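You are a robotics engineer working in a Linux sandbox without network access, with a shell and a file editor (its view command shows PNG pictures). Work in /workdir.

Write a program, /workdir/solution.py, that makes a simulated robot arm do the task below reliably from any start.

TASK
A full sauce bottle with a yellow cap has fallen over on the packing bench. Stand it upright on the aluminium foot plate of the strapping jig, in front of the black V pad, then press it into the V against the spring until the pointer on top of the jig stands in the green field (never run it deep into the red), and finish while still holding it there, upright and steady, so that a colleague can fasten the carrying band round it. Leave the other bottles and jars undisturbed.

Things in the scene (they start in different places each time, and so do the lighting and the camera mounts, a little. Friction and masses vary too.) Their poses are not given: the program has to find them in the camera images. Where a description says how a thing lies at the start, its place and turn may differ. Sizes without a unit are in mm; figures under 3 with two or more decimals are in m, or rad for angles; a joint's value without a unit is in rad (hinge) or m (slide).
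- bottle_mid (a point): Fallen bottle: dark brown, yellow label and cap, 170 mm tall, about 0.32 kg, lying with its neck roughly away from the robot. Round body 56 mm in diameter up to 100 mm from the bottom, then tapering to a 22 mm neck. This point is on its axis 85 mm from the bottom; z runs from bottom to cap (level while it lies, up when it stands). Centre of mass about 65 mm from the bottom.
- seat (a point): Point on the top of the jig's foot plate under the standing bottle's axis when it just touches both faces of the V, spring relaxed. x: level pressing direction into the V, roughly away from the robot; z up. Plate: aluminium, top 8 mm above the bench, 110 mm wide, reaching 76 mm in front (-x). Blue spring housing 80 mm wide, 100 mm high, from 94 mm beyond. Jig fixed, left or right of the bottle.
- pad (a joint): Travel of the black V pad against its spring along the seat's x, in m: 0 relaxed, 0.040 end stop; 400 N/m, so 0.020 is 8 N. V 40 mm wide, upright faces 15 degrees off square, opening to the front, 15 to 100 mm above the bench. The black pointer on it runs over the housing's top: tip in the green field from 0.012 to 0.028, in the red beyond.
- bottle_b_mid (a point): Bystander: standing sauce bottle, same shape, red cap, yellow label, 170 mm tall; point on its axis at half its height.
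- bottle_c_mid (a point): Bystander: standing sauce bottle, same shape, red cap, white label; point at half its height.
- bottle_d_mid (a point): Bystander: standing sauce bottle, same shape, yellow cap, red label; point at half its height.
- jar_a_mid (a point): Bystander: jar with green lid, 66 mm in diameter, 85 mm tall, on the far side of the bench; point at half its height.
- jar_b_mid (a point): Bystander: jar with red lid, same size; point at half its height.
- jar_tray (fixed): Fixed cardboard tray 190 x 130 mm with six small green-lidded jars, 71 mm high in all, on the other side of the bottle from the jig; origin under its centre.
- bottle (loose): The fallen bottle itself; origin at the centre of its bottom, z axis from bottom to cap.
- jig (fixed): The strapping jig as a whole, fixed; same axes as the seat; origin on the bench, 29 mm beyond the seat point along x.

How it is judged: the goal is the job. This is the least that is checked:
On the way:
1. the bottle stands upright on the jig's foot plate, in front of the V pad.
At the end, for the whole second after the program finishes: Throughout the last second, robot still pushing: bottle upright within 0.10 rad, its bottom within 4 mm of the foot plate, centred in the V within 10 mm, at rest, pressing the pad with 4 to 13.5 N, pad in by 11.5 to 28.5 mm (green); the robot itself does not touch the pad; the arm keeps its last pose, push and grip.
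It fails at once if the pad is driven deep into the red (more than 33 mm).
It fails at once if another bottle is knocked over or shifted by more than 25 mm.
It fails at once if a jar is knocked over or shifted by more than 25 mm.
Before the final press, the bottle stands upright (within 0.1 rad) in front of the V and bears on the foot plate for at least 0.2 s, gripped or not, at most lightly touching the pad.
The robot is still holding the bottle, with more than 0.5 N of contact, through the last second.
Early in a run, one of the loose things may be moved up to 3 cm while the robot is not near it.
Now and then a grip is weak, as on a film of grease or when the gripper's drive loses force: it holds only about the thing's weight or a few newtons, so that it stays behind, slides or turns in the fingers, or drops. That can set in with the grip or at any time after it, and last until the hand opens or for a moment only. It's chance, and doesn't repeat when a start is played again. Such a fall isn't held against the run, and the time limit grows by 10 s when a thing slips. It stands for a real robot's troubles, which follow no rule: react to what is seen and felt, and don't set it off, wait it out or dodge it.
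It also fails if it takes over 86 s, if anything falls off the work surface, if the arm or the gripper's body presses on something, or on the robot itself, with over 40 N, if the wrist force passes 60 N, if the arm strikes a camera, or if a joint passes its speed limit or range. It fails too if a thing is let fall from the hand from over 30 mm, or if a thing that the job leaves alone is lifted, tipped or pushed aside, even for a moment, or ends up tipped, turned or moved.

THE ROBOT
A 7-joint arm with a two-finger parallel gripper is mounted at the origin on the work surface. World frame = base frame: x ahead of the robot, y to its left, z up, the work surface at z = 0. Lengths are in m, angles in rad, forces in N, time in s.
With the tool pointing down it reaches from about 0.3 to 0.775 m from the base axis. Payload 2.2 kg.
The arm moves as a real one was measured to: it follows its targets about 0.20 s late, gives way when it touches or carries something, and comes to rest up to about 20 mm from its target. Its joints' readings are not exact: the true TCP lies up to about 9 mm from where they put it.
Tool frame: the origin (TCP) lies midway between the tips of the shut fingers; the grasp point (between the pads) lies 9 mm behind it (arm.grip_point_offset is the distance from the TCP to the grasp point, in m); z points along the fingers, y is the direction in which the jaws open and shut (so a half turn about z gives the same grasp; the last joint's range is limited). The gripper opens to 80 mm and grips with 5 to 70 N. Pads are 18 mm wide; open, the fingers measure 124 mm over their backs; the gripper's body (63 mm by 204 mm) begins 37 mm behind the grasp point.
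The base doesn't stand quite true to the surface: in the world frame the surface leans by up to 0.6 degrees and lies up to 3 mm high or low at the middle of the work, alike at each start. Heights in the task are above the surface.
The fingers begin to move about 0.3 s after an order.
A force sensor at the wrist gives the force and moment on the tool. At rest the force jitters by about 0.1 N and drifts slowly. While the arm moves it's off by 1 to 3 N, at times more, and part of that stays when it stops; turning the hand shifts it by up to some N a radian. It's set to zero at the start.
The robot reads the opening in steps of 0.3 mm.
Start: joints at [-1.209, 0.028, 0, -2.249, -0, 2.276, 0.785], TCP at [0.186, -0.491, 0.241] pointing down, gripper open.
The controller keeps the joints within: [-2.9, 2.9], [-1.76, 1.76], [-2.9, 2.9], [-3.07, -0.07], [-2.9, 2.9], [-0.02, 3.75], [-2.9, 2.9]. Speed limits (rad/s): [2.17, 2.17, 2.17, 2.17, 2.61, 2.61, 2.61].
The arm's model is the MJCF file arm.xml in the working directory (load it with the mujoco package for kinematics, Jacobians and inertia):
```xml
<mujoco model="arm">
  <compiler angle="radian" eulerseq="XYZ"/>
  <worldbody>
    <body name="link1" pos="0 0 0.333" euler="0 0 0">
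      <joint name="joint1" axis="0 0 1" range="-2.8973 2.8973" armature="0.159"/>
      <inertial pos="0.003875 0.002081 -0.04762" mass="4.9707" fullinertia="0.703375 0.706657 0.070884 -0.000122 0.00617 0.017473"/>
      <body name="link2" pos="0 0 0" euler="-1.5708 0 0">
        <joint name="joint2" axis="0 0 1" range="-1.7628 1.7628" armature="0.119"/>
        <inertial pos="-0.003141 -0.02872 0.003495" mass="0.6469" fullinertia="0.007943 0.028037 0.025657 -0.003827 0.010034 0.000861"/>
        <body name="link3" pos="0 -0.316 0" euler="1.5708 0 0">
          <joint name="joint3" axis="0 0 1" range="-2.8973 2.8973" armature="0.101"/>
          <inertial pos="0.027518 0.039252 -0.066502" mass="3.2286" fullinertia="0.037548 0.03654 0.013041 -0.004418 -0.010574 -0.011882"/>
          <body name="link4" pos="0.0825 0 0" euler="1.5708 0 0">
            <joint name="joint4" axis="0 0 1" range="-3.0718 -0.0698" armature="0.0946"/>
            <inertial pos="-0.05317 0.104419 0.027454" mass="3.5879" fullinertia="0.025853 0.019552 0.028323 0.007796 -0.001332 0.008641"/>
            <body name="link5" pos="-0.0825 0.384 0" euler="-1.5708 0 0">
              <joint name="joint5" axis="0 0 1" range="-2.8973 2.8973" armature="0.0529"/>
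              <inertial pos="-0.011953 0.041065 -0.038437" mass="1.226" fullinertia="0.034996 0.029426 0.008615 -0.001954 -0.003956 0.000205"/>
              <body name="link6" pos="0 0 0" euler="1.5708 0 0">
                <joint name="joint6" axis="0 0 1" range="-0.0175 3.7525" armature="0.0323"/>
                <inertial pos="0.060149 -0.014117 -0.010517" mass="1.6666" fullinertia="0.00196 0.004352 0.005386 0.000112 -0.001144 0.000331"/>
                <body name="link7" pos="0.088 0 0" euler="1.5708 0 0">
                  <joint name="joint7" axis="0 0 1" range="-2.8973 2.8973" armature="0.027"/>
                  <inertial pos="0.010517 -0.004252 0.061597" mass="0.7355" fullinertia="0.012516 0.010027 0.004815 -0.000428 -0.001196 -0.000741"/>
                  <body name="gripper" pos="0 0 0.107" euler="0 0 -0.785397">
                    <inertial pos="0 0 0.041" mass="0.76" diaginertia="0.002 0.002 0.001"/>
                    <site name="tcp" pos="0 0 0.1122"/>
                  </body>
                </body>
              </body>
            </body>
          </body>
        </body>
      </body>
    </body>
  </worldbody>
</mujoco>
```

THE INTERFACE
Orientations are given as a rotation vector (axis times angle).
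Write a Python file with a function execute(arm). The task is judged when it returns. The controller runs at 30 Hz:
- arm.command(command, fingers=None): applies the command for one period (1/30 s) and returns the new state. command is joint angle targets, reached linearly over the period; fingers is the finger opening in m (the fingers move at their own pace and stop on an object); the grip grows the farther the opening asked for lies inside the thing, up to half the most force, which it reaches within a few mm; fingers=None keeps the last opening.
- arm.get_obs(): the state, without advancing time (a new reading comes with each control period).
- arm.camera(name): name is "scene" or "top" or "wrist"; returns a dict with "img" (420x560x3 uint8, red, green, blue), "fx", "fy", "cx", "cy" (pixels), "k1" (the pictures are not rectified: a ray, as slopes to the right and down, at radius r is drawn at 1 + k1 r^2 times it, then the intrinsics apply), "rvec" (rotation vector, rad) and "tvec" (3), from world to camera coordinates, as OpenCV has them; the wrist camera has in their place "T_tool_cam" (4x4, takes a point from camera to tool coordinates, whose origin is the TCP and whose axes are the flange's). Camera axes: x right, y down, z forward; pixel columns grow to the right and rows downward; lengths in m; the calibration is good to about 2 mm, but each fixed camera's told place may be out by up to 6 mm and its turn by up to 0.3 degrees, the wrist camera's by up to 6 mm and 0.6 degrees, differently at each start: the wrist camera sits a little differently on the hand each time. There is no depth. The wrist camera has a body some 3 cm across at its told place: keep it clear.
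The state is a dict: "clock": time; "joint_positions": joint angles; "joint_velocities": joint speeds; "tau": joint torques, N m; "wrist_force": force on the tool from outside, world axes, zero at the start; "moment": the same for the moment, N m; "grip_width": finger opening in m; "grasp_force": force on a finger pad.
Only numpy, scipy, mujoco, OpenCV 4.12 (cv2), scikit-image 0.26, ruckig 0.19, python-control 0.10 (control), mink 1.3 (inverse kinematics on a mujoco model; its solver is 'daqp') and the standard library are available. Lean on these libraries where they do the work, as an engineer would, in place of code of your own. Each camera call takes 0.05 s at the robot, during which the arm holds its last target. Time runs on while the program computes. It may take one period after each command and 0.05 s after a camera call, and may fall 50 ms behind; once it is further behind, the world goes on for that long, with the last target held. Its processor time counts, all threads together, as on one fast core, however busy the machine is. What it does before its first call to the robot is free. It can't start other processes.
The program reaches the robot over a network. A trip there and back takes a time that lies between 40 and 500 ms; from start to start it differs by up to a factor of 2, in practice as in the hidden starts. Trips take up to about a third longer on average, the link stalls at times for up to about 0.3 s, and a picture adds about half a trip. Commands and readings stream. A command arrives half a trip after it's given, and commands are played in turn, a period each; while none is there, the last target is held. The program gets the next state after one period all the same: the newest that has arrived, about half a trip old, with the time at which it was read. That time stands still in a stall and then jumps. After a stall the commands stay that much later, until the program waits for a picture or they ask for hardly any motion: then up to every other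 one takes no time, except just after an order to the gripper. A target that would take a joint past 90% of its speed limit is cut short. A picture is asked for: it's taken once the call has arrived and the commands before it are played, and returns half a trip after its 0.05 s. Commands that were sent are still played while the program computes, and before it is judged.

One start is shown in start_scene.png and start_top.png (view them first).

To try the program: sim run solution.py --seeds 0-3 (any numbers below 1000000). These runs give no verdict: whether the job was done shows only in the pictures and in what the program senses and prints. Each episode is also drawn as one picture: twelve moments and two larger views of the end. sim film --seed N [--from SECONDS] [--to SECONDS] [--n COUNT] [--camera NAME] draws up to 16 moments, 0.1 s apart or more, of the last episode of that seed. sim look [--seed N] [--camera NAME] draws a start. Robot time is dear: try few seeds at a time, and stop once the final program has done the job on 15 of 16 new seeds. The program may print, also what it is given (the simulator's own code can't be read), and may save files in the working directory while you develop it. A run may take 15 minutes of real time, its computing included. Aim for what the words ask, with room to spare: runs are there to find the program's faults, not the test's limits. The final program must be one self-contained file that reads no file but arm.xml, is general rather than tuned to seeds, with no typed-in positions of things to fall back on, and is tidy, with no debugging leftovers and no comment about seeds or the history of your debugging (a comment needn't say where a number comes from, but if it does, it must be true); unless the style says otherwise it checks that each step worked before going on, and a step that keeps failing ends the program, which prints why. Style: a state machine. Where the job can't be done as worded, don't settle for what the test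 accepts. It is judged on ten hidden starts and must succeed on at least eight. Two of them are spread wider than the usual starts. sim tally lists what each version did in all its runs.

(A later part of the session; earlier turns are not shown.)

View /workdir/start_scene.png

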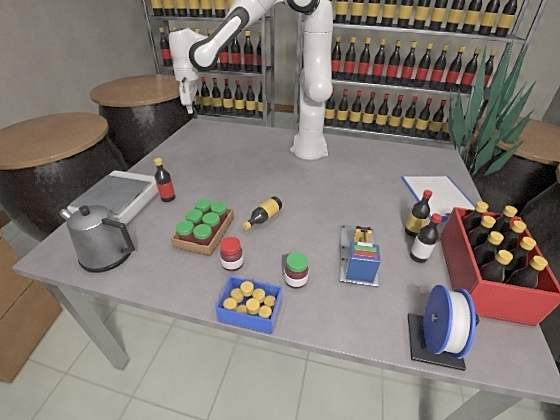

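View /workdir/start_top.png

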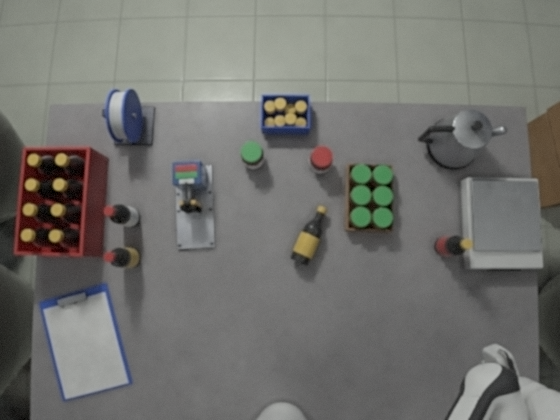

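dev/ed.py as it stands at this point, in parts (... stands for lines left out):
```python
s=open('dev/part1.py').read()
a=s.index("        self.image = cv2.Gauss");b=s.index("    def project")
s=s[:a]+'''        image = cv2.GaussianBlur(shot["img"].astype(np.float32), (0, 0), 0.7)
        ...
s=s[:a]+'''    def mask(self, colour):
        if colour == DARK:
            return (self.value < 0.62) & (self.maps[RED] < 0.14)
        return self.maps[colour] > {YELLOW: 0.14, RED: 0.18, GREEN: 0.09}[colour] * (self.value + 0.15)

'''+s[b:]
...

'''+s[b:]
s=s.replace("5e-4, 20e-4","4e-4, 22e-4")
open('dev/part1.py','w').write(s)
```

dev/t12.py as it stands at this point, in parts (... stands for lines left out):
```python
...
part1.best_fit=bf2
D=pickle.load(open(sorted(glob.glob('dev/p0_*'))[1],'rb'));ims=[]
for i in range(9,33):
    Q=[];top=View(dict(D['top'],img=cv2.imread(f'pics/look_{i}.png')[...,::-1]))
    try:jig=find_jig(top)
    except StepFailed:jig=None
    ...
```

```bash
cd /workdir; cat > dev/ed.py <<'E'
s=open('dev/part1.py').read()
s=s.replace("TIP_L=(6*MM,0);TIP_R=(6*MM,0)\n","")
s=s.replace("for side, tip in ((-1, TIP_L), (1, TIP_R)):","for side in (-1, 1):").replace("[8.7 * MM, side * (opening / 2 + 5","[7 * MM, side * (opening / 2 + 5").replace("[tip[0], side * (opening / 2 + tip[1]), 0]","[4.5 * MM, side * opening / 2, 0]")
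a=s.index("def find_standing_bottles");b=s.index("def find_jars_and")
s=s[:a]+'''def find_standing_bottles(top):
    """(place, cap colour) of every standing bottle: a cap above a round, dark shoulder."""
    dark = Plan.of(top, DARK, 105 * MM)
    shoulder = Plan.ring_mean(dark, 12 * MM, 25 * MM) - 0.5 * Plan.ring_mean(dark, 32 * MM, 40 * MM)
    bottles = []
    for colour in (YELLOW, RED):
        cap = Plan.ring_mean(Plan.of(top, colour, 166 * MM), 0, 12 * MM)
        for place in Plan.peaks(cap * shoulder, 0.3, 30 * MM):
            fit = best_fit(fit_outline([top], lambda eye: bottle_outline(eye, colour, label),
                                       lambda x: [level_pose(*x, 0)], place, [0.01, 0.01], 8 * MM)
                           for label in (YELLOW, RED, BRIGHT))
            if fit.quality > 0.5:
                bottles.append((fit.x, colour))
    return bottles


'''+s[b:]
s=s.replace("YELLOW: 0.14","YELLOW: 0.12")
open('dev/part1.py','w').write(s)
E
python dev/ed.py
cat > dev/part2.py <<'E'


# ---------------------------------------------------------------- planning

class Grip(namedtuple("Grip", "height depth tilt")):
    """How the bottle sits in the hand: the pads' height on it, how far the fingertips
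    reach past its axis, and how far the hand leans towards the neck."""

    @property
    def pose(self):
        """The bottle in the tool frame; the bottle's x axis points away from the palm."""
        c, s = np.cos(self.tilt), np.sin(self.tilt)
        axis = np.array([c, 0, -s])
        return Pose(np.column_stack([(s, 0, c), -EY, axis]), -self.depth * EZ - self.height * axis)

    def tool(self, bottle):
        return bottle.then(self.pose.inverse())

    def fit_for_pressing(self):
        return 45 * MM < self.height < 90 * MM and 1 * MM < self.depth < 12.5 * MM and -0.05 < self.tilt < 0.3


GRIP = Grip(68 * MM, 7 * MM, np.radians(6))
OPENING = 74 * MM


def turned(pose, rotvec):
    """A pose turned about its own axes."""
    return Pose(pose.R @ Rotation.from_rotvec(rotvec).as_matrix(), pose.p)


def angle_between(a, b):
    return Rotation.from_matrix(a.R.T @ b.R).magnitude()


def backed_off(tool, distance):
    return tool.moved(-distance * tool.axis)


def box_surface(low, high):
    """Points on the surface of a box given in mm."""
    ticks = [np.linspace(a, b, int(np.ceil(abs(b - a) / 14)) + 1) for a, b in zip(low, high)]
    points = np.stack(np.meshgrid(*ticks), -1).reshape(-1, 3)
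    return points[(np.isclose(points, low) | np.isclose(points, high)).any(1)] * MM


def spheres(centres, radius=0.0):
    return np.column_stack([centres, np.broadcast_to(radius, len(centres))])


def placed(pose, shape):
    return spheres(pose.apply(shape[:, :3]), shape[:, 3])


PALM = np.vstack([spheres(box_surface((-31.5, -102, -112), (31.5, 102, -46))),
                  spheres(np.outer([-150, -185, -220], EZ) * MM, 48 * MM)])
RING = heading(np.radians(np.arange(0, 360, 30)))
BOTTLE_SHAPE = spheres(np.vstack([RING * r + EZ * h for h, r in
                                  ((0, 28), (35, 28), (70, 28), (102, 28), (135, 13), (170, 13))]) * MM)


def finger_shape(opening):
    half = opening / 2 / MM
    finger = np.vstack([box_surface((-9, half, -17), (9, half + 14, 0)),
                        box_surface((-10.5, half + 8, -46), (10.5, half + 22, -32))])
    return spheres(np.vstack([finger, finger * [1, -1, 1]]))


class Obstacles:
    """Upright cylinders (x, y, radius, top) and boxes (pose, half length, half width, top) on the bench."""

    def __init__(self, cylinders=(), boxes=()):
        self.cylinders, self.boxes = np.reshape(cylinders, (-1, 4)), list(boxes)

    def clearance(self, shape):
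        points, c = shape[:, :3], self.cylinders
        beside = [np.hypot(points[:, 0] - c[:, :1], points[:, 1] - c[:, 1:2]) - c[:, 2:3]]
        for pose, length, width, _ in self.boxes:
            outside = np.abs((points - pose.p) @ pose.R[:, :2]) - (length, width)
            beside.append(np.hypot(*np.maximum(outside, 0).T) + np.minimum(outside.max(1), 0))
        beside = np.vstack(beside)
        above = points[:, 2] - np.append(c[:, 3], [box[3] for box in self.boxes])[:, None]
        distance = np.where((beside > 0) & (above > 0), np.hypot(beside, above), np.maximum(beside, above))
        return float((distance - shape[:, 3]).min())


def lowest(shape):
    return float((shape[:, 2] - shape[:, 3]).min())


def jig_box(jig, near, far, half_width, top):
    return jig.moved(jig.R[:, 0] * (near + far) / 2 * MM), (far - near) / 2 * MM, half_width * MM, top * MM


def pad_boxes(jig):
    return [jig_box(jig, 22.5, 30, 20, 101), jig_box(jig, 30, 49, 23, 111)]


def bottle_cylinders(place):
    return [(*place[:2], radius * MM, top * MM) for radius, top in ((29, 106), (21, 120), (14, 171))]


class Kinematics:
    """The arm's model: poses, inverse kinematics, and what it takes to hold a pose."""

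    # Fitted to logged motions: the controller's springs, the joints' dry friction, and a
    # weight on the hand that the controller does not carry.
    JOINT_STIFFNESS = np.array([40, 30, 50, 25, 35, 25, 10.0])
    FLANGE_STIFFNESS = np.array([400, 400, 400, 15, 15, 15.0])
    FRICTION = np.array([0.70, 0.95, 0.65, 0.88, 0.80, 0.60, 0.35])
    EXTRA_WEIGHT, EXTRA_WEIGHT_AT = 3.7, np.array([0.05, 0.015, -0.1])

    def __init__(self):
        self.model = mujoco.MjModel.from_xml_path("arm.xml")
        self.model.jnt_range[5, 0] = 0.9  # keeps the hand and its camera away from the forearm
        self.state = mink.Configuration(self.model)
        self.data = self.state.data
        self.flange = self.model.body("gripper").id
        self.reach = mink.FrameTask("tcp", "site", position_cost=1.0, orientation_cost=0.3, lm_damping=0.1)
        self.posture = mink.PostureTask(self.model, cost=2e-3)
        self.limits = {margin: [mink.ConfigurationLimit(self.model, min_distance_from_limits=margin)]
                       for margin in (0.06, 0.12)}

    def tool(self, q):
        self.data.qpos[:] = q
        mujoco.mj_kinematics(self.model, self.data)
        return Pose(self.data.site_xmat[0].reshape(3, 3).copy(), self.data.site_xpos[0].copy())

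    def forearm(self, q):
        self.tool(q)
        elbow, wrist = self.data.body("link4").xpos, self.data.body("link5").xpos
        return spheres(np.linspace(elbow, wrist, 5), 65 * MM)

    def solve(self, tool, seed, margin=0.06):
        """Joint angles near seed that give the tool pose, or None."""
        low, high = self.model.jnt_range.T
        self.state.update(np.clip(seed, low + margin, high - margin))
        self.posture.set_target(self.state.q)
        self.reach.set_target(mink.SE3.from_rotation_and_translation(mink.SO3.from_matrix(tool.R), tool.p))
        for _ in range(40):
            step = mink.solve_ik(self.state, [self.reach, self.posture], 1.0, "daqp", damping=1e-5,
                                 limits=self.limits[margin])
            self.state.integrate_inplace(step / max(1.0, np.abs(step).max() / 0.3), 1.0)
            error = self.reach.compute_error(self.state)
            if np.linalg.norm(error[:3]) < 0.3 * MM and np.linalg.norm(error[3:]) < 0.003:
                return self.state.q
        return None

    def solve_afresh(self, tool):
        """Joint angles for a pose: wrist straight if the tool points down, turned over if it is level."""
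        bearing = yaw_of(tool.p)
        if tool.axis[2] < -0.7:
            twist = (0.785 + bearing - yaw_of(tool.R[:, 0]) + np.pi) % (2 * np.pi) - np.pi
            seeds = [[bearing, 0.3, 0, -2.2, 0, 2.5, twist]]
            seeds += [[bearing - swivel, 0.5, swivel, -2.2, 0, 2.5, twist] for swivel in (-0.8, 0.8)]
        else:
            side = np.sign(np.sin(yaw_of(tool.axis) - bearing))
            seeds = [[bearing - 0.15 * side, 0.6, 0, -2.3, 2.5 * side, 1.9, -2.3]]
        return next((q for q in (self.solve(tool, np.array(s), 0.12) for s in seeds) if q is not None), None)

    def lead(self, q, sliding, force):
        """How far the targets must lead q for the springs to overcome friction and exert a force."""
        tool = self.tool(q)
        mujoco.mj_comPos(self.model, self.data)

        def jacobian(point):
            rows = np.zeros((6, 7))
            mujoco.mj_jac(self.model, self.data, rows[:3], rows[3:], point, self.flange)
            return rows

        flange = jacobian(self.data.xpos[self.flange])
        stiffness = np.diag(self.JOINT_STIFFNESS) + flange.T * self.FLANGE_STIFFNESS @ flange
        torque = (self.FRICTION * sliding + jacobian(tool.apply(self.EXTRA_WEIGHT_AT))[2] * self.EXTRA_WEIGHT
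                  + force @ jacobian(tool.apply(-GRIP.depth * EZ))[:3])
        return np.linalg.solve(stiffness, torque)


# ---------------------------------------------------------------- motion

class Driver:
    """Streams smooth paths to the arm and brings it to rest where it was asked to be."""

    FORCE_LIMIT = 22.0

    def __init__(self, arm, kinematics):
        self.arm, self.kinematics = arm, kinematics
        self.obs = arm.get_obs()
        self.q = np.array(self.obs["joint_positions"])
        self.trim = np.zeros(7)
        self.aim = self.q.copy()
        self.sliding = np.zeros(7)
        self.force = np.zeros(3)
        self.fingers = None
        self.picture_times = []

    @property
    def tool(self):
        """The tool's pose by the joint readings."""
        return self.kinematics.tool(self.obs["joint_positions"])

    @property
    def width(self):
        return self.obs["grip_width"]

    @property
    def delay(self):
        """The time from a command to the reading that shows it."""
        return (np.median(self.picture_times) - 0.05) / 1.4 + 0.2

    def picture(self, name):
        before = self.obs["clock"]
        shot = self.arm.camera(name)
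        self.obs = self.arm.get_obs()
        if len(self.picture_times) < 3:
            self.picture_times.append(self.obs["clock"] - before)
        return shot

    def tick(self):
        aim = self.q + self.trim
        self.sliding = np.clip(self.sliding + (aim - self.aim) / 0.002, -1, 1)
        self.aim = aim
        self.obs = self.arm.command(aim + self.kinematics.lead(self.q, self.sliding, self.force), self.fingers)

    def wait_until_steady(self, least, is_steady):
        for _ in range(int(least / PERIOD)):
            self.tick()
        steady = 0
        for _ in range(int(2.5 / PERIOD)):
            before = self.obs
            self.tick()
            if self.obs["clock"] > before["clock"]:
                steady = steady + 1 if is_steady(before, self.obs) else 0
            if steady >= 3:
                return

    def settle(self):
        self.wait_until_steady(self.delay, lambda _, obs: np.abs(obs["joint_velocities"]).max() < 0.012)

    def felt_force(self):
        readings = []
        for _ in range(4):
            self.tick()
            readings.append(self.obs["wrist_force"])
        return np.mean(readings, axis=0)

    def set_fingers(self, opening):
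        self.fingers = opening
        self.wait_until_steady(self.delay + 0.35,
                               lambda before, obs: abs(obs["grip_width"] - before["grip_width"]) < 0.2 * MM)

    def follow(self, path, steps, speed, force=None, stop_if=None):
        """Run along joint waypoints that lie the given steps apart, blending to a new force.

        Returns False if stop_if(obs) cut the motion short.
        """
        marks = np.append(0, np.cumsum(np.maximum(steps, 1e-5)))
        curve = CubicSpline(marks, path, bc_type="natural")
        forces = self.force, self.force if force is None else force
        timing, goal, now = ruckig.Ruckig(1, PERIOD), ruckig.InputParameter(1), ruckig.OutputParameter(1)
        goal.current_position, goal.target_position = [0.0], [marks[-1]]
        goal.max_velocity, goal.max_acceleration, goal.max_jerk = [speed], [speed / 0.35], [speed / 0.07]
        goal.minimum_duration = 0.4
        working, stopped, blocked = True, False, False
        while working:
            working = timing.update(goal, now) == ruckig.Result.Working
            now.pass_to_input(goal)
            done = np.clip(now.new_position[0], 0, marks[-1])
            self.q = curve(done)
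            self.force = forces[0] + (forces[1] - forces[0]) * done / marks[-1]
            self.tick()
            blocked = blocked or np.linalg.norm(self.obs["wrist_force"]) > self.FORCE_LIMIT
            if not stopped and (blocked or (stop_if is not None and stop_if(self.obs))):
                stopped = True
                goal.control_interface, goal.minimum_duration = ruckig.ControlInterface.Velocity, None
        if blocked:
            self.yield_to_contact()
            raise StepFailed("the hand ran into something")
        self.settle()
        return not stopped

    def yield_to_contact(self):
        for q in np.linspace(self.q, self.obs["joint_positions"], 8):
            self.q = q
            self.tick()
        self.settle()

    def move_joints(self, path, stop_if=None):
        return self.follow(path, np.abs(np.diff(path, axis=0)).max(1), 1.3, stop_if=stop_if)

    def move_straight(self, tools, speed, force=None, stop_if=None):
        """Take the tool along straight lines through poses given in the frame of the joint readings."""
        path, steps = [self.q], []
        start = self.kinematics.tool(self.q)
        for end in tools:
            turn = Rotation.from_matrix(start.R.T @ end.R).as_rotvec()
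            length = max(np.linalg.norm(end.p - start.p), 0.15 * np.linalg.norm(turn))
            count = int(length / (15 * MM)) + 1
            for share in np.arange(1, count + 1) / count:
                q = self.kinematics.solve(turned(start, share * turn).moved(share * (end.p - start.p)), path[-1])
                if q is None:
                    raise StepFailed("the arm cannot reach along the line")
                steps.append(max(length / count, speed * np.abs(q - path[-1]).max()))
                path.append(q)
            start = end
        return self.follow(np.array(path), steps, speed, force, stop_if)

    def trim_to(self, tolerance):
        """Take out what is left of the error at rest; only for a hand that touches nothing."""
        for _ in range(2):
            if np.linalg.norm(self.tool.p - self.kinematics.tool(self.q).p) < tolerance:
                return
            error = self.q - self.obs["joint_positions"]
            error = np.clip(error * (np.abs(error) > 0.001), -0.02, 0.02)
            for _ in range(6):
                self.trim = self.trim + 0.8 * error / 6
                self.tick()
            self.settle()


# ---------------------------------------------------------------- the job

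class State(Enum):
    SURVEY = auto()
    APPROACH = auto()
    INSPECT = auto()
    GRASP = auto()
    LIFT = auto()
    TURN = auto()
    ALIGN = auto()
    SET_DOWN = auto()
    CHECK_STANDING = auto()
    PRESS = auto()
    VERIFY = auto()
    BACK_OFF = auto()
    PUT_DOWN = auto()
    RELEASE = auto()
    LOCATE = auto()
    PARK = auto()
    DONE = auto()


class Job:
    """The state machine: each state is the method of its name and returns the next state.

    All poses are kept in the frame in which the top camera sees the bench.  self.offset takes
    the joint readings' frame to it and is measured anew wherever the hand works.
    """

    RETRY_FROM = {State.APPROACH: State.LOCATE, State.INSPECT: State.LOCATE, State.GRASP: State.RELEASE,
                  State.LIFT: State.PUT_DOWN, State.SET_DOWN: State.TURN, State.PRESS: State.BACK_OFF,
                  State.LOCATE: State.PARK}
    MOST_FAILURES, MOST_VISITS = 3, 7
    STANDOFF = 15 * MM
    TRAVEL = 20.5 * MM

    def __init__(self, arm):
        self.kinematics = Kinematics()
        self.driver = Driver(arm, self.kinematics)
        self.park_q = self.driver.q.copy()
        self.offset = np.zeros(3)
        self.grip = GRIP

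    def run(self):
        state = State.SURVEY
        visits, failures = Counter(), Counter()
        while state is not State.DONE:
            visits[state] += 1
            if visits[state] > self.MOST_VISITS:
                self.say(f"giving up: {state.name} keeps having to be repeated")
                return
            self.say(state.name)
            try:
                state = getattr(self, state.name.lower())()
            except StepFailed as why:
                failures[state] += 1
                if failures[state] >= self.MOST_FAILURES:
                    self.say(f"giving up: {state.name} keeps failing: {why}")
                    return
                self.say(f"{state.name} failed: {why}")
                state = self.RETRY_FROM.get(state, state)
        self.say("done: the bottle is held in the V with the pointer in the green field")

    def say(self, text):
        print(f"{self.driver.obs['clock']:5.1f} s  {text}")

    # ---- seeing

    def top_view(self):
        return View(self.driver.picture("top"))

    def scene_view(self):
        view = View(self.driver.picture("scene"))
        view.pose = view.pose.moved(-self.scene_error)
        return view

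    def wrist_view(self):
        """The wrist picture, with the camera's pose in the tool frame."""
        return View(self.driver.picture("wrist"), self.wrist_camera, self.wrist_neutral)

    def follow_bystanders(self, top):
        for place, _ in find_standing_bottles(top):
            for known in self.bystanders:
                if np.linalg.norm(place - known) < 40 * MM:
                    known[:] = place

    def measure_grip(self, wrist):
        """How the bottle sits in the hand if it has moved only a little, or None."""
        def poses(x):
            return [turned(Grip(*x[:3]).pose, x[4] * EX).moved(x[3] * EY)]

        for shifts in ([(0, 0)], itertools.product((-16, -8, 0, 8, 16), (-4, 2, 8))):
            fit = best_fit(fit_outline([wrist], bottle_outline, poses,
                                       [self.grip.height + up * MM, self.grip.depth + deeper * MM,
                                        self.grip.tilt, 0, 0],
                                       [8 * MM, 4 * MM, 0.06, 2 * MM, 0.02], 5 * MM) for up, deeper in shifts)
            if fit.quality > 0.55:
                return Grip(*fit.x[:3])
        return None

    def search_grip(self, wrist, top, scene):
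        """How the bottle sits in the hand after a large slip, from all three cameras."""
        tool = self.driver.tool

        def poses(x):
            bottle = tool.then(Grip(*x[:3]).pose).moved(x[3:])
            return [Grip(*x[:3]).pose, bottle, bottle]

        heights = (20, 45, 70, 95) if self.driver.width > 53 * MM else self.height_by_width() / MM + [-6, 6]
        fit = best_fit(fit_outline([wrist, top, scene], bottle_outline, poses,
                                   [height * MM, GRIP.depth, tilt, *self.offset],
                                   [10 * MM, 4 * MM, 0.15] + [8 * MM] * 3, 20 * MM)
                       for height in heights for tilt in GRIP.tilt + np.array([-0.6, -0.3, 0, 0.3, 0.6]))
        return Grip(*fit.x[:3]) if fit.quality > 0.35 else None

    def height_by_width(self):
        """Where on the shoulder or neck the pads must be, going by the opening."""
        if self.driver.width < 2 * CAP_RADIUS + 2 * MM:
            return np.float64(CAP_FROM - 9 * MM)
        return np.interp(self.driver.width / 2, PROFILE[4:0:-1, 1], PROFILE[4:0:-1, 0]) + 9 * MM

    def measure_held_bottle(self):
        """Update the grip, the bottle's pose and the offset; returns the top and scene views."""
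        wrist, top, scene = self.wrist_view(), self.top_view(), self.scene_view()
        grip = self.measure_grip(wrist) if self.driver.width > 53 * MM else None
        grip = grip or self.search_grip(wrist, top, scene)
        if grip is None:
            raise StepFailed("the bottle is not to be made out in the hand")
        tool = self.driver.tool

        def bottle(x):
            return turned(tool, tool.R.T @ [*x[3:], 0]).then(grip.pose).moved(x[:3])

        for shifts in ([np.zeros(3)], 12 * MM * np.vstack([np.eye(3), -np.eye(3)])):
            fit = best_fit(fit_outline([top, scene], bottle_outline, lambda x: [bottle(x)] * 2,
                                       [*(self.offset + shift), 0, 0], [0.02] * 3 + [0.015] * 2, 20 * MM)
                           for shift in shifts)
            if fit.quality > 0.45:
                self.grip, self.bottle, self.offset = grip, bottle(fit.x), fit.x[:3]
                return top, scene
        raise StepFailed("the fixed cameras do not show the bottle in the hand")

    def in_jig(self):
        """The bottle's bottom relative to the seat."""
        return self.jig.inverse().apply(self.bottle.p) - PLATE_TOP * EZ

    def at_jig(self):
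        ahead, aside, _ = self.in_jig()
        return is_upright(self.bottle, 0.15) and -50 * MM < ahead < 8 * MM and abs(aside) < 15 * MM

    def has_bottle(self):
        return 18 * MM < self.driver.width < 60 * MM

    def grip_is_firm(self):
        return abs(self.driver.width - 2 * BOTTLE_RADIUS) < 3 * MM and self.driver.obs["grasp_force"] > 12

    def slip_watch(self):
        width = self.driver.width
        return lambda obs: obs["grip_width"] < width - 4 * MM

    # ---- planning

    def obstacles(self, pad=True, bottle=False):
        cylinders = [(0, 0, 0.11, 0.45)]  # the robot's own base
        cylinders += [(*jar, JAR_RADIUS, JAR_HEIGHT) for jar in self.jars]
        for place in self.bystanders:
            cylinders += bottle_cylinders(place)
        boxes = [jig_box(self.jig, 94, 160, 40, 110)]
        if pad:
            boxes += pad_boxes(self.jig) + [jig_box(self.jig, 49, 94, 8, 110), jig_box(self.jig, -76, 165, 55, 8)]
        if self.tray is not None:
            boxes += [(self.tray, 95 * MM, 65 * MM, 45 * MM), (self.tray, 88 * MM, 58 * MM, TRAY_HEIGHT)]
        if bottle and is_upright(self.bottle, 0.5):
            cylinders += bottle_cylinders(self.bottle.p)
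        elif bottle:
            cylinders += [(*self.bottle.apply(h * MM * EZ)[:2], 30 * MM, 58 * MM) for h in (20, 60, 100, 150)]
        return Obstacles(cylinders, boxes)

    def hand_shape(self, grip=None):
        """The hand in the tool frame: open, or shut on the bottle with the given grip."""
        parts = [PALM, spheres([self.wrist_camera.p], 20 * MM)]
        if grip is None:
            return np.vstack(parts + [finger_shape(OPENING)])
        return np.vstack(parts + [finger_shape(2 * BOTTLE_RADIUS), placed(grip.pose, BOTTLE_SHAPE)])

    def for_arm(self, tool):
        return tool.moved(-self.offset)

    def tool_aimed_at(self):
        return self.kinematics.tool(self.driver.q).moved(self.offset)

    def go(self, tools, speed, force=None, stop_if=None):
        return self.driver.move_straight([self.for_arm(tool) for tool in tools], speed, force, stop_if)

    def best_reachable(self, options, what):
        """The best of (merit, tool poses, result) whose poses the arm can all take."""
        for merit, tools, result in sorted(options, key=lambda option: -option[0]):
            if merit < -2 * MM:
                break
            q = self.kinematics.solve_afresh(self.for_arm(tools[0]))
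            if q is not None and all(self.kinematics.solve(self.for_arm(t), q) is not None for t in tools[1:]):
                return result, q
        raise StepFailed(f"there is no room or reach {what}")

    def bottle_at_jig(self, ahead, aside=0.0, above=0.0, swing=None):
        swing = self.swing if swing is None else swing
        return self.jig.then(level_pose(ahead, aside, swing, PLATE_TOP + above))

    def plan_press(self, grip):
        """Choose how far the hand swings round the bottle, to clear both the pad and the bystanders."""
        others, pad = self.obstacles(pad=False), Obstacles(boxes=pad_boxes(self.jig))
        hand, fingers = self.hand_shape(), finger_shape(2 * BOTTLE_RADIUS)
        options = []
        for swing in np.radians(np.arange(-30, 31, 3)):
            pressed, seated, before = (grip.tool(self.bottle_at_jig(ahead, swing=swing))
                                       for ahead in (self.TRAVEL, 0, -self.STANDOFF))
            room = min(min(others.clearance(placed(tool, hand)) for tool in (pressed, seated, before)),
                       2 * pad.clearance(placed(seated, fingers)), 25 * MM)
            options.append((room - 4 * MM * abs(swing), [pressed, before], swing))
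        self.swing, q = self.best_reachable(options, "to hold the bottle in the V")
        return q

    def plan_grasp(self):
        """Choose the side from which the hand comes and where it grips; returns the joints for it."""
        self.look_distance = 70 * MM if is_upright(self.bottle, 0.5) else 130 * MM
        if self.at_jig():
            self.grip = GRIP
            q = self.plan_press(GRIP)
            self.grasp_pose = GRIP.tool(level_pose(*self.bottle.p[:2], yaw_of(self.jig.R[:, 0]) + self.swing,
                                                   self.bottle.p[2]))
            return q
        if is_upright(self.bottle, 0.5):
            base = level_pose(*self.bottle.p[:2], yaw_of(self.bottle.p), self.bottle.p[2])
            turns = np.radians(np.arange(-105, 106, 15))
        else:
            base, turns = self.bottle, np.radians(np.arange(-21, 22, 3))
        obstacles, hand, options = self.obstacles(), self.hand_shape(), []
        for turn, shift in itertools.product(turns, np.array([0, -14, 12]) * MM):
            grip = GRIP._replace(height=GRIP.height + shift)
            tool = grip.tool(turned(base, turn * EZ))
            room = min(min(obstacles.clearance(placed(backed_off(tool, d), hand)) for d in (0, 30 * MM, 60 * MM)),
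                       1.5 * lowest(placed(tool, hand)), 20 * MM)
            options.append((room - 3 * MM * abs(turn) - 0.25 * abs(shift),
                            [tool, backed_off(tool, self.look_distance)], (grip, tool)))
        (self.grip, self.grasp_pose), q = self.best_reachable(options, "to grip the bottle")
        return q

    def plan_transit(self, goal, shape, obstacles):
        """A joint path that is bowed up or inwards no more than it needs to be.

        The last joint leads while the wrist turns over, which keeps the bottle's neck up.
        """
        start = self.driver.q
        share = np.linspace(0, 1, 25)[:, None]
        progress = np.tile(share, 7)
        if abs(goal[4]) - abs(start[4]) > 1:
            progress[:, 6:] = 1 - (1 - share) ** 2
            progress[:, 4:5] = share ** 1.5
        bow = np.sin(np.pi * share) * (1.5 - 0.5 * np.sin(np.pi * share) ** 2)
        low, high = self.kinematics.model.jnt_range.T
        best_cost, best_room, best_path = np.inf, -1, None
        for shoulder, elbow in itertools.product((0, -0.12, -0.25, -0.4, -0.6), (0, -0.25, 0.2)):
            cost = 0.2 * abs(shoulder) + 0.05 * abs(elbow)
            if cost > best_cost:
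                continue
            path = start + (goal - start) * progress + bow * [0, shoulder, 0, elbow, 0, 0, 0]
            if ((path < low + 0.04) | (path > high - 0.04)).any():
                continue
            room = []
            for q in path:
                body = placed(self.kinematics.tool(q).moved(self.offset), shape)
                body = np.vstack([body, self.kinematics.forearm(q)])
                room.append(min(obstacles.clearance(body), lowest(body)))
            cost += (np.maximum(1 - np.array(room) / (50 * MM), 0) ** 3).sum()
            if cost < best_cost:
                best_cost, best_path = cost, path
                best_room = min(room) - min(room[0] - 3 * MM, room[-1] - 3 * MM, 15 * MM)
        if best_room < 0:
            raise StepFailed("there is no clear path")
        return best_path

    def reach_for(self, tool, seed):
        q = self.kinematics.solve(self.for_arm(tool), seed)
        if q is None:
            raise StepFailed("the pose is out of reach")
        return q

    # ---- states on the way

    def survey(self):
        """Find everything on the bench and calibrate the wrist and scene cameras."""
        top, scene, shot = self.top_view(), View(self.driver.picture("scene")), self.driver.picture("wrist")
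        self.wrist_camera = calibrate_wrist_camera(shot, self.driver.width)
        self.wrist_neutral = View(shot, self.wrist_camera).neutral
        self.jig = find_jig(top)
        self.scene_error = scene_camera_error(scene, self.jig)
        scene.pose = scene.pose.moved(-self.scene_error)
        self.bottle = find_lying_bottle(top)
        if self.bottle is None:
            raise StepFailed("the fallen bottle is not to be seen")
        self.jars, self.tray = find_jars_and_tray(top)
        look_alikes = self.jars + [top.at_height(top.project(self.bottle.apply(h * MM * EZ)), BOTTLE_LENGTH)[:2]
                                   for h in (30, 70, 160)]
        self.bystanders = [place for place, _ in find_standing_bottles(top)
                           if min(np.linalg.norm(place - other) for other in look_alikes) > 50 * MM]
        self.earlier_scene = scene
        return State.APPROACH

    def approach(self):
        """Bring the open hand to where its camera sees the whole bottle."""
        q = self.plan_grasp()
        q = self.reach_for(backed_off(self.grasp_pose, self.look_distance), q)
        self.driver.fingers = OPENING
        self.driver.move_joints(self.plan_transit(q, self.hand_shape(), self.obstacles(bottle=True)))
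        self.driver.trim_to(4 * MM)
        return State.INSPECT

    def inspect(self):
        """Catch up with whatever has been moved, and measure the bottle from the hand."""
        if self.earlier_scene is not None:
            scene = self.scene_view()
            for jar in self.jars:
                jar += shift_between(self.earlier_scene, scene, np.append(jar, 60 * MM), 35 * MM)[:2]
            self.bottle = self.bottle.moved(
                shift_between(self.earlier_scene, scene, self.bottle.apply(70 * MM * EZ), 50 * MM))
            self.follow_bystanders(self.top_view())
            self.earlier_scene = None
        wrist = self.wrist_view()
        wrist.pose = self.driver.tool.moved(self.offset).then(wrist.pose)
        seen = refine_bottle(wrist, self.bottle)
        error = label_middle(self.bottle) - label_middle(seen)
        if np.linalg.norm(error[:2]) > 22 * MM:
            error[:2] = 0
        self.offset, self.bottle = self.offset + error, seen.moved(error)
        self.plan_grasp()
        tool = self.tool_aimed_at()
        aside = np.linalg.norm(np.cross(self.grasp_pose.p - tool.p, self.grasp_pose.axis))
        return State.APPROACH if aside > 45 * MM or angle_between(tool, self.grasp_pose) > 0.35 else State.GRASP

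    def grasp(self):
        self.go([backed_off(self.grasp_pose, 50 * MM), self.grasp_pose], 0.09)
        self.driver.trim_to(2 * MM)
        self.hanging_force = self.driver.felt_force() - BOTTLE_WEIGHT * EZ
        self.driver.set_fingers(0.0)
        if not self.grip_is_firm():
            raise StepFailed(f"the grip is {self.driver.width / MM:.0f} mm wide "
                             f"at {self.driver.obs['grasp_force']:.0f} N")
        return State.CHECK_STANDING if self.at_jig() else State.LIFT

    def lift(self):
        """Raise the bottle clear of its surroundings and check that it has come along."""
        self.driver.force = BOTTLE_WEIGHT * EZ
        tool = self.tool_aimed_at()
        raised = tool.moved(30 * MM * EZ) if is_upright(self.bottle, 0.5) else backed_off(tool, 70 * MM)
        self.go([raised], 0.1, stop_if=self.slip_watch())
        if not self.has_bottle():
            self.say("the bottle has stayed behind")
            return State.RELEASE
        grip = self.measure_grip(self.wrist_view())
        self.grip = grip or self.grip
        if grip is None or not grip.fit_for_pressing() or not self.grip_is_firm():
            raise StepFailed("the bottle is slipping")
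        return State.TURN

    def turn(self):
        """Turn the bottle upright on the way to a place just above the foot plate."""
        grip = self.grip
        if self.driver.width < 53 * MM:
            grip = self.grip = GRIP._replace(height=self.height_by_width())
        shape, obstacles = self.hand_shape(grip), self.obstacles()
        sag = 25 * MM - lowest(placed(self.tool_aimed_at(), shape))
        if sag > 0:
            self.go([self.tool_aimed_at().moved((sag + 5 * MM) * EZ)], 0.1, BOTTLE_WEIGHT * EZ)
        q = self.plan_press(grip)
        options = []
        for back, aside, above in itertools.product((40, 60, 85), (0, -20, 20, -45, 45), (35, 70, 115)):
            tool = grip.tool(self.bottle_at_jig(-back * MM, aside * MM, above * MM))
            room = min(obstacles.clearance(placed(tool, shape)), 32 * MM)
            options.append((room - 0.1 * MM * (back + abs(aside) + above - 75), tool))
        hover = max(options, key=lambda option: option[0])[1]
        arrived = self.driver.move_joints(self.plan_transit(self.reach_for(hover, q), shape, obstacles),
                                          stop_if=self.slip_watch())
        if not self.has_bottle():
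            self.say("the bottle has dropped")
            self.bottle = None
            return State.RELEASE
        if not arrived:
            self.say("the bottle has slid in the fingers")
            return State.TURN
        self.driver.trim_to(4 * MM)
        return State.ALIGN

    def align(self):
        """Measure the hanging bottle against the jig."""
        if not self.has_bottle():
            self.say("the bottle has dropped")
            self.bottle = None
            return State.RELEASE
        top, _ = self.measure_held_bottle()
        self.follow_bystanders(top)
        if not -0.15 < self.grip.tilt < 0.8:
            self.say("the bottle has turned too far in the fingers to be stood up")
            return State.PUT_DOWN
        if self.in_jig()[2] > 12 * MM:
            self.hanging_force = self.driver.felt_force()
        else:
            return State.CHECK_STANDING if self.in_jig()[2] < 3 * MM else State.TURN
        self.plan_press(self.grip)
        return State.SET_DOWN

    def support(self):
        """The force with which the bottle bears on what is under it."""
        return (self.driver.felt_force() - self.hanging_force)[2]

    def lower_until_supported(self, step, most):
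        for _ in range(most):
            if self.support() > 1.8 or not self.has_bottle():
                return
            self.go([self.tool_aimed_at().moved(-step * EZ)], 0.03)
        raise StepFailed("the bottle finds no support")

    def set_down(self):
        """Stand the bottle on the plate, a little short of the V."""
        above = self.grip.tool(self.bottle_at_jig(-self.STANDOFF, above=10 * MM))
        if self.go([above], 0.06, stop_if=self.slip_watch()):
            self.driver.trim_to(2.5 * MM)
            self.go([above.moved(-10 * MM * EZ)], 0.025, force=np.zeros(3))
            self.lower_until_supported(3 * MM, 6)
        return State.CHECK_STANDING

    def check_standing(self):
        """Make sure that the bottle stands on the plate and that the grip will do for pressing."""
        if not self.has_bottle():
            self.say("the bottle has slipped out")
            self.bottle = None
            return State.RELEASE
        self.measure_held_bottle()
        if self.in_jig()[2] > 5 * MM:
            return State.TURN
        if not (self.at_jig() and is_upright(self.bottle, 0.07) and self.grip.fit_for_pressing()
                and self.grip_is_firm()):
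            self.say("the bottle needs a fresh grip")
            return State.RELEASE
        self.lower_until_supported(2 * MM, 4)
        self.travel = self.in_jig()[0]
        return State.PRESS

    def press(self):
        """Slide the bottle along the plate into the V and on against the spring."""
        ahead, aside = self.jig.R[:, 0], self.jig.R[:, 1]
        tool = self.tool_aimed_at().moved(-(self.in_jig()[1]) * aside)
        drag = 0.3 * BOTTLE_WEIGHT
        if self.travel < -2 * MM:
            self.go([tool.moved(-self.travel * ahead)], 0.03, force=drag * ahead)
        self.go([tool.moved((self.TRAVEL - self.travel) * ahead)], 0.02,
                force=(SPRING_RATE * self.TRAVEL + drag) * ahead,
                stop_if=lambda obs: (obs["wrist_force"] - self.hanging_force) @ ahead < -15)
        return State.VERIFY

    def verify(self):
        """Read the pointer and check the bottle's pose, the push and the grip."""
        if not self.has_bottle():
            self.say("the bottle has slipped out")
            return State.BACK_OFF
        top, scene = self.measure_held_bottle()
        ahead, aside, above = self.in_jig()
        readings = [r for r in (read_pointer(top, self.jig), read_pointer(scene, self.jig)) if r is not None]
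        force = self.driver.felt_force() - self.hanging_force
        push = -force @ self.jig.R[:, 0]
        self.travel = np.median(readings + [ahead, push / SPRING_RATE])
        self.say(f"pad in by {self.travel / MM:.1f} mm (pointer {np.round(np.array(readings) / MM, 1)}, "
                 f"bottle {ahead / MM:.1f}), push {push:.1f} N, support {force[2]:.1f} N, "
                 f"{aside / MM:.1f} mm off centre, {above / MM:.1f} mm up, "
                 f"tilt {np.arccos(self.bottle.axis[2]):.3f} rad")
        if not (self.grip.fit_for_pressing() and self.grip_is_firm() and is_upright(self.bottle, 0.07)):
            self.say("the bottle has moved in the fingers")
            return State.BACK_OFF
        if above > 2.5 * MM and force[2] < 1:
            self.go([self.tool_aimed_at().moved(-above * EZ)], 0.02)
            return State.VERIFY
        if abs(self.travel - self.TRAVEL) > 3.5 * MM or abs(aside) > 4.5 * MM:
            return State.PRESS
        if not 4.5 < push < 14:
            raise StepFailed("the push does not agree with the pad's travel")
        return State.DONE

    # ---- states that recover from a slip

    def back_off(self):
        """Let the spring out before the hand opens."""
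        ahead = self.jig.R[:, 0]
        self.go([self.tool_aimed_at().moved(-(self.TRAVEL + self.STANDOFF) * ahead)], 0.03, force=np.zeros(3))
        self.bottle = self.bottle_at_jig(-self.STANDOFF)
        return State.RELEASE

    def put_down(self):
        """Lower a badly held bottle on to the nearest free part of the bench."""
        tool, shape, obstacles = self.tool_aimed_at(), self.hand_shape(self.grip), self.obstacles()
        if is_upright(tool.then(GRIP.pose), 0.8):
            drop = lowest(placed(tool, shape))
            shifts = sorted(itertools.product(np.arange(-0.12, 0.01, 0.03), np.arange(-0.21, 0.22, 0.03)),
                            key=np.linalg.norm)
            spots = (tool.moved([*shift, 0]) for shift in shifts)
            tool = next((spot for spot in spots
                         if obstacles.clearance(placed(spot.moved((25 * MM - drop) * EZ), shape)) > 30 * MM
                         and self.kinematics.solve(self.for_arm(spot), self.driver.q) is not None), tool)
            self.go([tool], 0.1)
            low = tool.moved((6 * MM - drop) * EZ)
        else:
            low = backed_off(self.grasp_pose, 3 * MM)
        self.hanging_force = self.driver.felt_force()
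        self.go([low], 0.04, stop_if=lambda obs: (obs["wrist_force"] - self.hanging_force)[2] > 2.5)
        self.lower_until_supported(5 * MM, 8)
        self.bottle = None
        return State.RELEASE

    def release(self):
        """Open the hand and draw it away from the bottle."""
        self.driver.force = np.zeros(3)
        self.driver.set_fingers(OPENING)
        if self.driver.width < OPENING - 5 * MM:
            raise StepFailed("the fingers do not open")
        tool = self.tool_aimed_at()
        if self.bottle is not None or tool.p[2] < 0.16:
            self.go([backed_off(tool, 65 * MM)], 0.1)
        if self.bottle is None:
            return State.LOCATE
        if is_upright(self.bottle, 0.5):
            self.bottle = level_pose(*self.bottle.p[:2], 0, self.bottle.p[2])
        return State.APPROACH

    def locate(self):
        """Find the bottle anew from above, lying or standing, once it has come to rest."""
        previous = None
        for _ in range(8):
            top = self.top_view()
            self.bottle = find_lying_bottle(top)
            if self.bottle is None:
                self.bottle = self.find_stood_bottle(top)
            if previous is not None and np.linalg.norm(self.bottle.p - previous.p) < 2 * MM:
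                return State.APPROACH
            previous = self.bottle
        raise StepFailed("the bottle keeps rolling")

    def find_stood_bottle(self, top):
        for place, cap in find_standing_bottles(top):
            if cap == YELLOW and all(np.linalg.norm(place - known) > 45 * MM for known in self.bystanders):
                ahead, aside, _ = self.jig.inverse().apply([*place, 0])
                z = PLATE_TOP if -76 * MM < ahead < 30 * MM and abs(aside) < 55 * MM else 0.0
                cap_place = top.at_height(top.project(np.append(place, BOTTLE_LENGTH)), BOTTLE_LENGTH + z)
                return level_pose(*cap_place[:2], 0, z)
        raise StepFailed("the bottle is not to be seen")

    def park(self):
        """Take the arm out of the top camera's sight, high over wherever the bottle may be."""
        self.go([self.tool_aimed_at().moved(max(0.24 - self.tool_aimed_at().p[2], 0) * EZ)], 0.2)
        self.driver.move_joints(self.plan_transit(self.park_q, self.hand_shape(), self.obstacles()))
        return State.LOCATE


def execute(arm):
    Job(arm).run()
E
cat > dev/ed.py <<'E'
s=open('dev/part1.py').read()
s=s.replace("from collections import namedtuple","from collections import Counter, namedtuple")
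s=s.replace('''two pictures of one camera, or None."""''','''two pictures of one camera; zero if it is hidden."""''').replace("""    if score < 0.7:
        return None""","""    if score < 0.7:
        return np.zeros(3)""")
s=s.replace("class Plan:",'''def refine_bottle(wrist, expected):
    """The pose of the bottle, lying or standing as expected, from a close picture."""
    middle = label_middle(expected)
    if is_upright(expected, 0.5):
        def pose(x):
            return level_pose(*x[:2], 0, x[2])

        spread = [0.02] * 3
        guesses = expected.p + 12 * MM * np.vstack([np.zeros(3), np.eye(3), -np.eye(3)])
    else:
        def pose(x):
            return lying_pose(*x)

        spread = [0.02] * 3 + [0.2, 0.03]
        guesses = [(x, y, middle[2], yaw, 0) for x, y, yaw in lying_guesses(wrist)]
        guesses.append((*middle, yaw_of(expected.axis), 0))
    fit = best_fit(fit_outline([wrist], bottle_outline, lambda x: [pose(x)], guess, spread, 15 * MM)
                   for guess in guesses)
    if fit.quality < 0.6:
        raise StepFailed("the wrist camera does not show the bottle")
    return pose(fit.x)


class Plan:''')
open('dev/part1.py','w').write(s)
E
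python dev/ed.py; cat dev/part1.py dev/part2.py > solution.py
cat > dev/hook.py <<'E'


# ---- dev recorder
def execute(arm):
    import pickle,time,traceback
    rec={'L':[],'P':[],'F':[]}
    class A:
        def command(s,c,f=None):
            f=inject(job,f);o=arm.command(c,f);rec['L'].append((np.array(c),o,job.driver.q.copy()));return o
        def get_obs(s):return arm.get_obs()
        def camera(s,n):
            x=arm.camera(n);rec['P'].append((n,x,arm.get_obs()));return x
    job=Job(A());r=lambda v,k=1e3:np.round(np.array(v)*k,1).tolist()
    global fit_outline
    fo=fit_outline
    def fo2(views,outline,poses,*a):
        f=fo(views,outline,poses,*a);rec['F'].append((len(rec['P']),f.quality,[(tuple(v.pose),tuple(p)) for v,p in zip(views,poses(f.x))],outline is jig_outline));Q.append(round(f.quality,2));return f
    Q=[];fit_outline=fo2
    say=job.say
    def say2(t):
        if t.isupper() and hasattr(job,'jig'):
            d=job.driver;job.state=t;job.t0=d.obs['clock']
            t+=f"  | grip {r(job.grip)} off {r(job.offset)} err {r(d.tool.p-job.kinematics.tool(d.q).p)} F {r(d.obs['wrist_force'],1)} w {r(d.width)} gf {d.obs['grasp_force']:.0f}"
            if job.bottle is not None and hasattr(job,'swing'):t+=f" jig {r(job.in_jig())} sw {np.degrees(job.swing):.0f}"
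            t+=f" Q {Q[-4:]}";Q.clear()
        say(t)
    job.say=say2
    try:job.run()
    except Exception:print(traceback.format_exc())
    rec['jig']=tuple(job.jig);fn='dev/r_%d_%d.pkl'%(job.jig.p[0]*1e3,job.jig.p[1]*1e3);print(fn,'delay',job.driver.delay);pickle.dump(rec,open(fn,'wb'))
def inject(job,f):return f
E
cat > dev/plan_test.py <<'E'
import sys;sys.path.insert(0,'.')
from solution import *
import solution as S
from viz import *
D=[pickle.load(open(f,'rb')) for f in sorted(glob.glob('dev/p0_*'))]
cases=[(f'p{i}',d) for i,d in enumerate(D)]+[(str(i+1),dict(D[1],top=dict(D[1]['top'],img=cv2.imread(f'pics/look_{i}.png')[...,::-1]))) for i in range(9,33)]
class Arm:
    def __init__(s,d):s.d=d;s.o=dict(d['obs'])
    def get_obs(s):return s.o
    def camera(s,n):s.o=dict(s.o,clock=s.o['clock']+.4);return s.d[n]
    def command(s,c,f=None):
        j=s.job;s.log.append(j.driver.q.copy());s.o=dict(s.o,clock=s.o['clock']+1/30,joint_positions=j.driver.q.copy(),joint_velocities=np.zeros(7),grip_width=.08 if f is None else max(f,.056),grasp_force=35);return s.o
S.scene_camera_error=lambda *a:np.zeros(3)
for n,d in cases:
    a=Arm(d);j=a.job=Job(a);a.log=[];t=time.time()
    try:
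        j.survey();t1=time.time()-t;j.approach();ob=j.obstacles()
        mn=lambda sh,ob:round(1e3*min(ob.clearance(placed(j.kinematics.tool(q),sh)) for q in a.log[::3]))
        c1=mn(j.hand_shape(),ob);g=placed(j.grasp_pose,j.hand_shape());j.grasp();j.measure_grip=lambda w:j.grip;j.lift();a.log=[];t=time.time();j.turn();t2=time.time()-t
        T=[j.kinematics.tool(q).then(j.grip.pose) for q in a.log];L=np.array(a.log)
        pr=j.grip.tool(j.bottle_at_jig(0))
        print(n,len(j.bystanders),len(j.jars),'appr',c1,'grasp',round(ob.clearance(g)*1e3),round(lowest(g)*1e3),'roll',round(np.degrees(j.grasp_pose.R[2,1])),'h',round(j.grip.height*1e3),'| turn',mn(j.hand_shape(j.grip),ob),'T %.1f zmax %.2f rmin %.2f rmax %.2f neck %.2f v %.1f'%(len(L)/30,max(label_middle(b)[2] for b in T),min(np.hypot(*b.p[:2]) for b in T),max(np.hypot(*b.p[:2]) for b in T),min(b.axis[2] for b in T),np.abs(np.diff(L,axis=0)).max()*30),'hover',(j.jig.inverse().apply(T[-1].p)*1e3).round(),'sw',round(np.degrees(j.swing)),round(1e3*j.obstacles(pad=False).clearance(placed(pr,j.hand_shape()))),L[-1],'cpu %.1f %.1f'%(t1,t2))
    except StepFailed as e:print(n,'FAIL',e)
E
python dev/plan_test.py
```

```text
p0 3 2 appr 100 grasp 15 12 roll -9 h 68 | turn 34 T 4.1 zmax 0.13 rmin 0.48 rmax 0.62 neck 0.00 v 1.3 hover [-60.  20.  43.] sw -21 16 [-0.6  0.5  0.  -2.3  2.7  1.9 -2.2] cpu 1.3 0.3
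p1 4 2 appr 131 grasp 64 20 roll 0 h 68 | turn 35 T 3.9 zmax 0.11 rmin 0.42 rmax 0.66 neck -0.02 v 1.3 hover [-40.  -0.  43.] sw -6 40 [-0.7  0.6 -0.  -2.1  2.5  2.  -2.1] cpu 0.9 0.8
p2 3 2 appr 84 grasp 29 20 roll 0 h 68 | turn 35 T 4.2 zmax 0.12 rmin 0.44 rmax 0.55 neck -0.09 v 1.3 hover [-40. -45.  43.] sw 15 27 [ 0.7  0.5 -0.  -2.5 -2.5  1.8 -2.5] cpu 0.8 0.3
p3 3 2 appr 84 grasp 21 20 roll 0 h 68 | turn 32 T 4.1 zmax 0.12 rmin 0.55 rmax 0.65 neck -0.09 v 1.3 hover [-40.   0.  43.] sw 6 36 [ 0.6  0.6  0.  -2.1 -2.4  1.9 -2.6] cpu 1.2 0.7
p4 3 2 appr 118 grasp 75 20 roll 0 h 68 | turn 35 T 4.2 zmax 0.11 rmin 0.42 rmax 0.61 neck -0.09 v 1.3 hover [-40.   0.  43.] sw 0 86 [ 0.5  0.5  0.  -2.3 -2.4  1.9 -2.6] cpu 1.0 0.8
p5 4 2 appr 71 grasp 25 20 roll 0 h 54 | turn 33 T 4.0 zmax 0.22 rmin 0.55 rmax 0.65 neck -0.45 v 1.3 hover [-40.  -0.  43.] sw -21 16 [ 0.6  1.1 -1.  -2.2 -2.8  2.1 -1.6] cpu 0.8 0.5
p6 3 2 appr 129 grasp 92 20 roll 0 h 68 | turn 35 T 4.2 zmax 0.11 rmin 0.41 rmax 0.63 neck -0.08 v 1.3 hover [-40.   0.  43.] sw 0 86 [ 0.5  0.6 -0.  -2.2 -2.5  2.  -2.5] cpu 0.8 0.6
p7 3 2 appr 94 grasp 25 20 roll 0 h 68 | turn 34 T 4.2 zmax 0.16 rmin 0.37 rmax 0.55 neck -0.01 v 1.3 hover [-40.  -0.  43.] sw 0 77 [-0.6  0.4  0.  -2.5  2.7  1.8 -2.3] cpu 1.0 0.6
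10 3 3 appr 95 grasp 43 20 roll 0 h 68 | turn 31 T 4.2 zmax 0.12 rmin 0.54 rmax 0.67 neck -0.08 v 1.3 hover [-40.   0.  43.] sw 0 44 [ 0.6  0.7  0.  -2.  -2.2  2.  -2.7] cpu 1.0 0.5
11 3 2 appr 98 grasp 47 20 roll 0 h 68 | turn 35 T 4.1 zmax 0.11 rmin 0.43 rmax 0.60 neck -0.08 v 1.3 hover [-40.   0.  43.] sw 0 86 [ 0.5  0.5  0.  -2.3 -2.3  1.9 -2.6] cpu 0.9 0.4
12 4 2 appr 105 grasp 34 20 roll 0 h 68 | turn 35 T 4.6 zmax 0.16 rmin 0.44 rmax 0.61 neck -0.00 v 1.3 hover [-40.   0.  43.] sw 0 76 [-1.   0.6  0.5 -2.3  2.8  2.  -2.5] cpu 0.8 0.4
13 3 2 appr 75 grasp 36 20 roll 0 h 68 | turn 35 T 4.5 zmax 0.12 rmin 0.42 rmax 0.59 neck -0.06 v 1.3 hover [-40.  -0.  43.] sw 0 86 [-0.5  0.5  0.  -2.4  2.7  1.9 -2.3] cpu 0.8 0.5
14 3 2 appr 74 grasp 15 7 roll -15 h 68 | turn 34 T 3.8 zmax 0.11 rmin 0.44 rmax 0.60 neck 0.00 v 1.3 hover [-40.  -0.  43.] sw 0 51 [-0.6  0.6 -0.  -2.3  2.3  1.9 -2.1] cpu 1.4 0.6
15 3 2 appr 94 grasp 49 20 roll 0 h 68 | turn 35 T 4.2 zmax 0.11 rmin 0.41 rmax 0.56 neck -0.10 v 1.3 hover [-40.   0.  43.] sw 0 86 [ 0.6  0.5  0.1 -2.4 -2.2  1.8 -2.6] cpu 1.3 0.9
16 3 2 appr 93 grasp 61 20 roll 0 h 68 | turn 35 T 4.4 zmax 0.17 rmin 0.39 rmax 0.59 neck -0.01 v 1.3 hover [-40.  -0.  43.] sw 0 73 [-0.5  0.5  0.  -2.4  2.6  1.9 -2.2] cpu 1.1 0.7
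17 3 2 appr 99 grasp 81 20 roll 0 h 68 | turn 35 T 4.2 zmax 0.11 rmin 0.45 rmax 0.61 neck -0.09 v 1.3 hover [-40.   0.  43.] sw 0 57 [ 0.6  0.6  0.  -2.3 -2.4  1.9 -2.6] cpu 1.0 0.7
18 3 2 appr 162 grasp 77 20 roll 0 h 68 | turn 34 T 4.3 zmax 0.13 rmin 0.44 rmax 0.65 neck -0.00 v 1.3 hover [-40.   0.  43.] sw 3 77 [-1.   0.7  0.6 -2.2  2.8  2.1 -2.6] cpu 0.7 0.9
19 3 2 appr 84 grasp 49 20 roll 0 h 68 | turn 35 T 4.2 zmax 0.16 rmin 0.39 rmax 0.58 neck -0.00 v 1.3 hover [-40.  -0.  43.] sw 0 52 [-0.8  0.5  0.3 -2.4  2.8  1.9 -2.4] cpu 1.0 0.9
20 3 3 appr 58 grasp 14 12 roll 9 h 54 | turn 33 T 4.5 zmax 0.17 rmin 0.38 rmax 0.54 neck -0.09 v 1.3 hover [-40.  -0.  43.] sw 0 86 [-0.5  0.5  0.  -2.5  2.7  1.8 -2.3] cpu 1.2 0.9
21 3 2 appr 100 grasp 88 20 roll 0 h 68 | turn 34 T 4.0 zmax 0.16 rmin 0.42 rmax 0.58 neck -0.06 v 1.3 hover [-40.   0.  43.] sw 0 86 [ 0.7  0.5  0.1 -2.3 -2.2  1.8 -2.6] cpu 0.7 0.8
22 3 2 appr 103 grasp 28 20 roll 0 h 68 | turn 35 T 3.8 zmax 0.18 rmin 0.47 rmax 0.65 neck 0.00 v 1.3 hover [-40.  -0.  43.] sw 0 86 [-0.5  0.6 -0.  -2.1  2.5  2.  -2.1] cpu 1.0 0.7
23 3 2 appr 96 grasp 84 20 roll 0 h 68 | turn 35 T 4.5 zmax 0.11 rmin 0.43 rmax 0.55 neck -0.09 v 1.3 hover [-40. -45.  43.] sw 0 38 [ 0.7  0.5  0.  -2.4 -2.2  1.8 -2.5] cpu 0.5 0.3
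24 3 2 appr 106 grasp 24 20 roll 0 h 68 | turn 34 T 4.2 zmax 0.17 rmin 0.42 rmax 0.59 neck -0.00 v 1.3 hover [-40.  -0.  43.] sw 0 86 [-0.5  0.5  0.  -2.4  2.7  1.9 -2.3] cpu 0.7 0.4
25 3 2 appr 97 grasp 87 20 roll 0 h 68 | turn 33 T 4.2 zmax 0.11 rmin 0.43 rmax 0.62 neck -0.16 v 1.3 hover [-40.  -0.  43.] sw 21 15 [ 1.2  0.6 -0.5 -2.3 -2.7  2.1 -2.2] cpu 0.5 0.4
26 3 2 appr 110 grasp 41 20 roll 0 h 68 | turn 35 T 4.2 zmax 0.11 rmin 0.40 rmax 0.56 neck -0.13 v 1.3 hover [-40.   0.  43.] sw 0 86 [ 0.7  0.5 -0.2 -2.5 -2.7  1.9 -2.3] cpu 0.6 0.4
27 3 2 appr 117 grasp 58 20 roll 0 h 68 | turn 35 T 4.5 zmax 0.14 rmin 0.40 rmax 0.59 neck -0.00 v 1.3 hover [-40.   0.  43.] sw 0 86 [-1.   0.6  0.6 -2.4  2.8  2.  -2.6] cpu 0.6 0.4
28 3 2 appr 95 grasp 43 20 roll 0 h 68 | turn 34 T 3.9 zmax 0.11 rmin 0.48 rmax 0.60 neck -0.06 v 1.3 hover [-40.   0.  43.] sw 0 86 [ 0.6  0.6  0.  -2.3 -2.3  1.9 -2.6] cpu 0.4 0.4
29 3 2 appr 116 grasp 68 20 roll 0 h 68 | turn 30 T 3.9 zmax 0.12 rmin 0.43 rmax 0.56 neck -0.07 v 1.3 hover [-40.   0.  43.] sw 0 74 [ 0.6  0.5  0.  -2.5 -2.4  1.8 -2.5] cpu 0.5 0.4
30 FAIL there is no room or reach to grip the bottle
31 3 4 appr 99 grasp 70 20 roll 0 h 68 | turn 33 T 4.2 zmax 0.16 rmin 0.36 rmax 0.56 neck -0.01 v 1.3 hover [-40.  -0.  43.] sw -9 35 [-0.6  0.5  0.  -2.5  2.7  1.9 -2.3] cpu 0.6 0.5
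32 3 3 appr 93 grasp 21 12 roll -9 h 68 | turn 35 T 4.1 zmax 0.12 rmin 0.40 rmax 0.59 neck 0.00 v 1.3 hover [-40.  -0.  43.] sw 0 86 [-0.5  0.5  0.  -2.4  2.7  1.9 -2.3] cpu 0.6 0.4
33 4 2 appr 48 grasp 56 20 roll 0 h 68 | turn 35 T 4.4 zmax 0.18 rmin 0.49 rmax 0.64 neck 0.00 v 1.3 hover [-40.   0.  43.] sw 0 86 [-0.9  0.6  0.4 -2.2  2.8  2.1 -2.5] cpu 0.7 0.5
```

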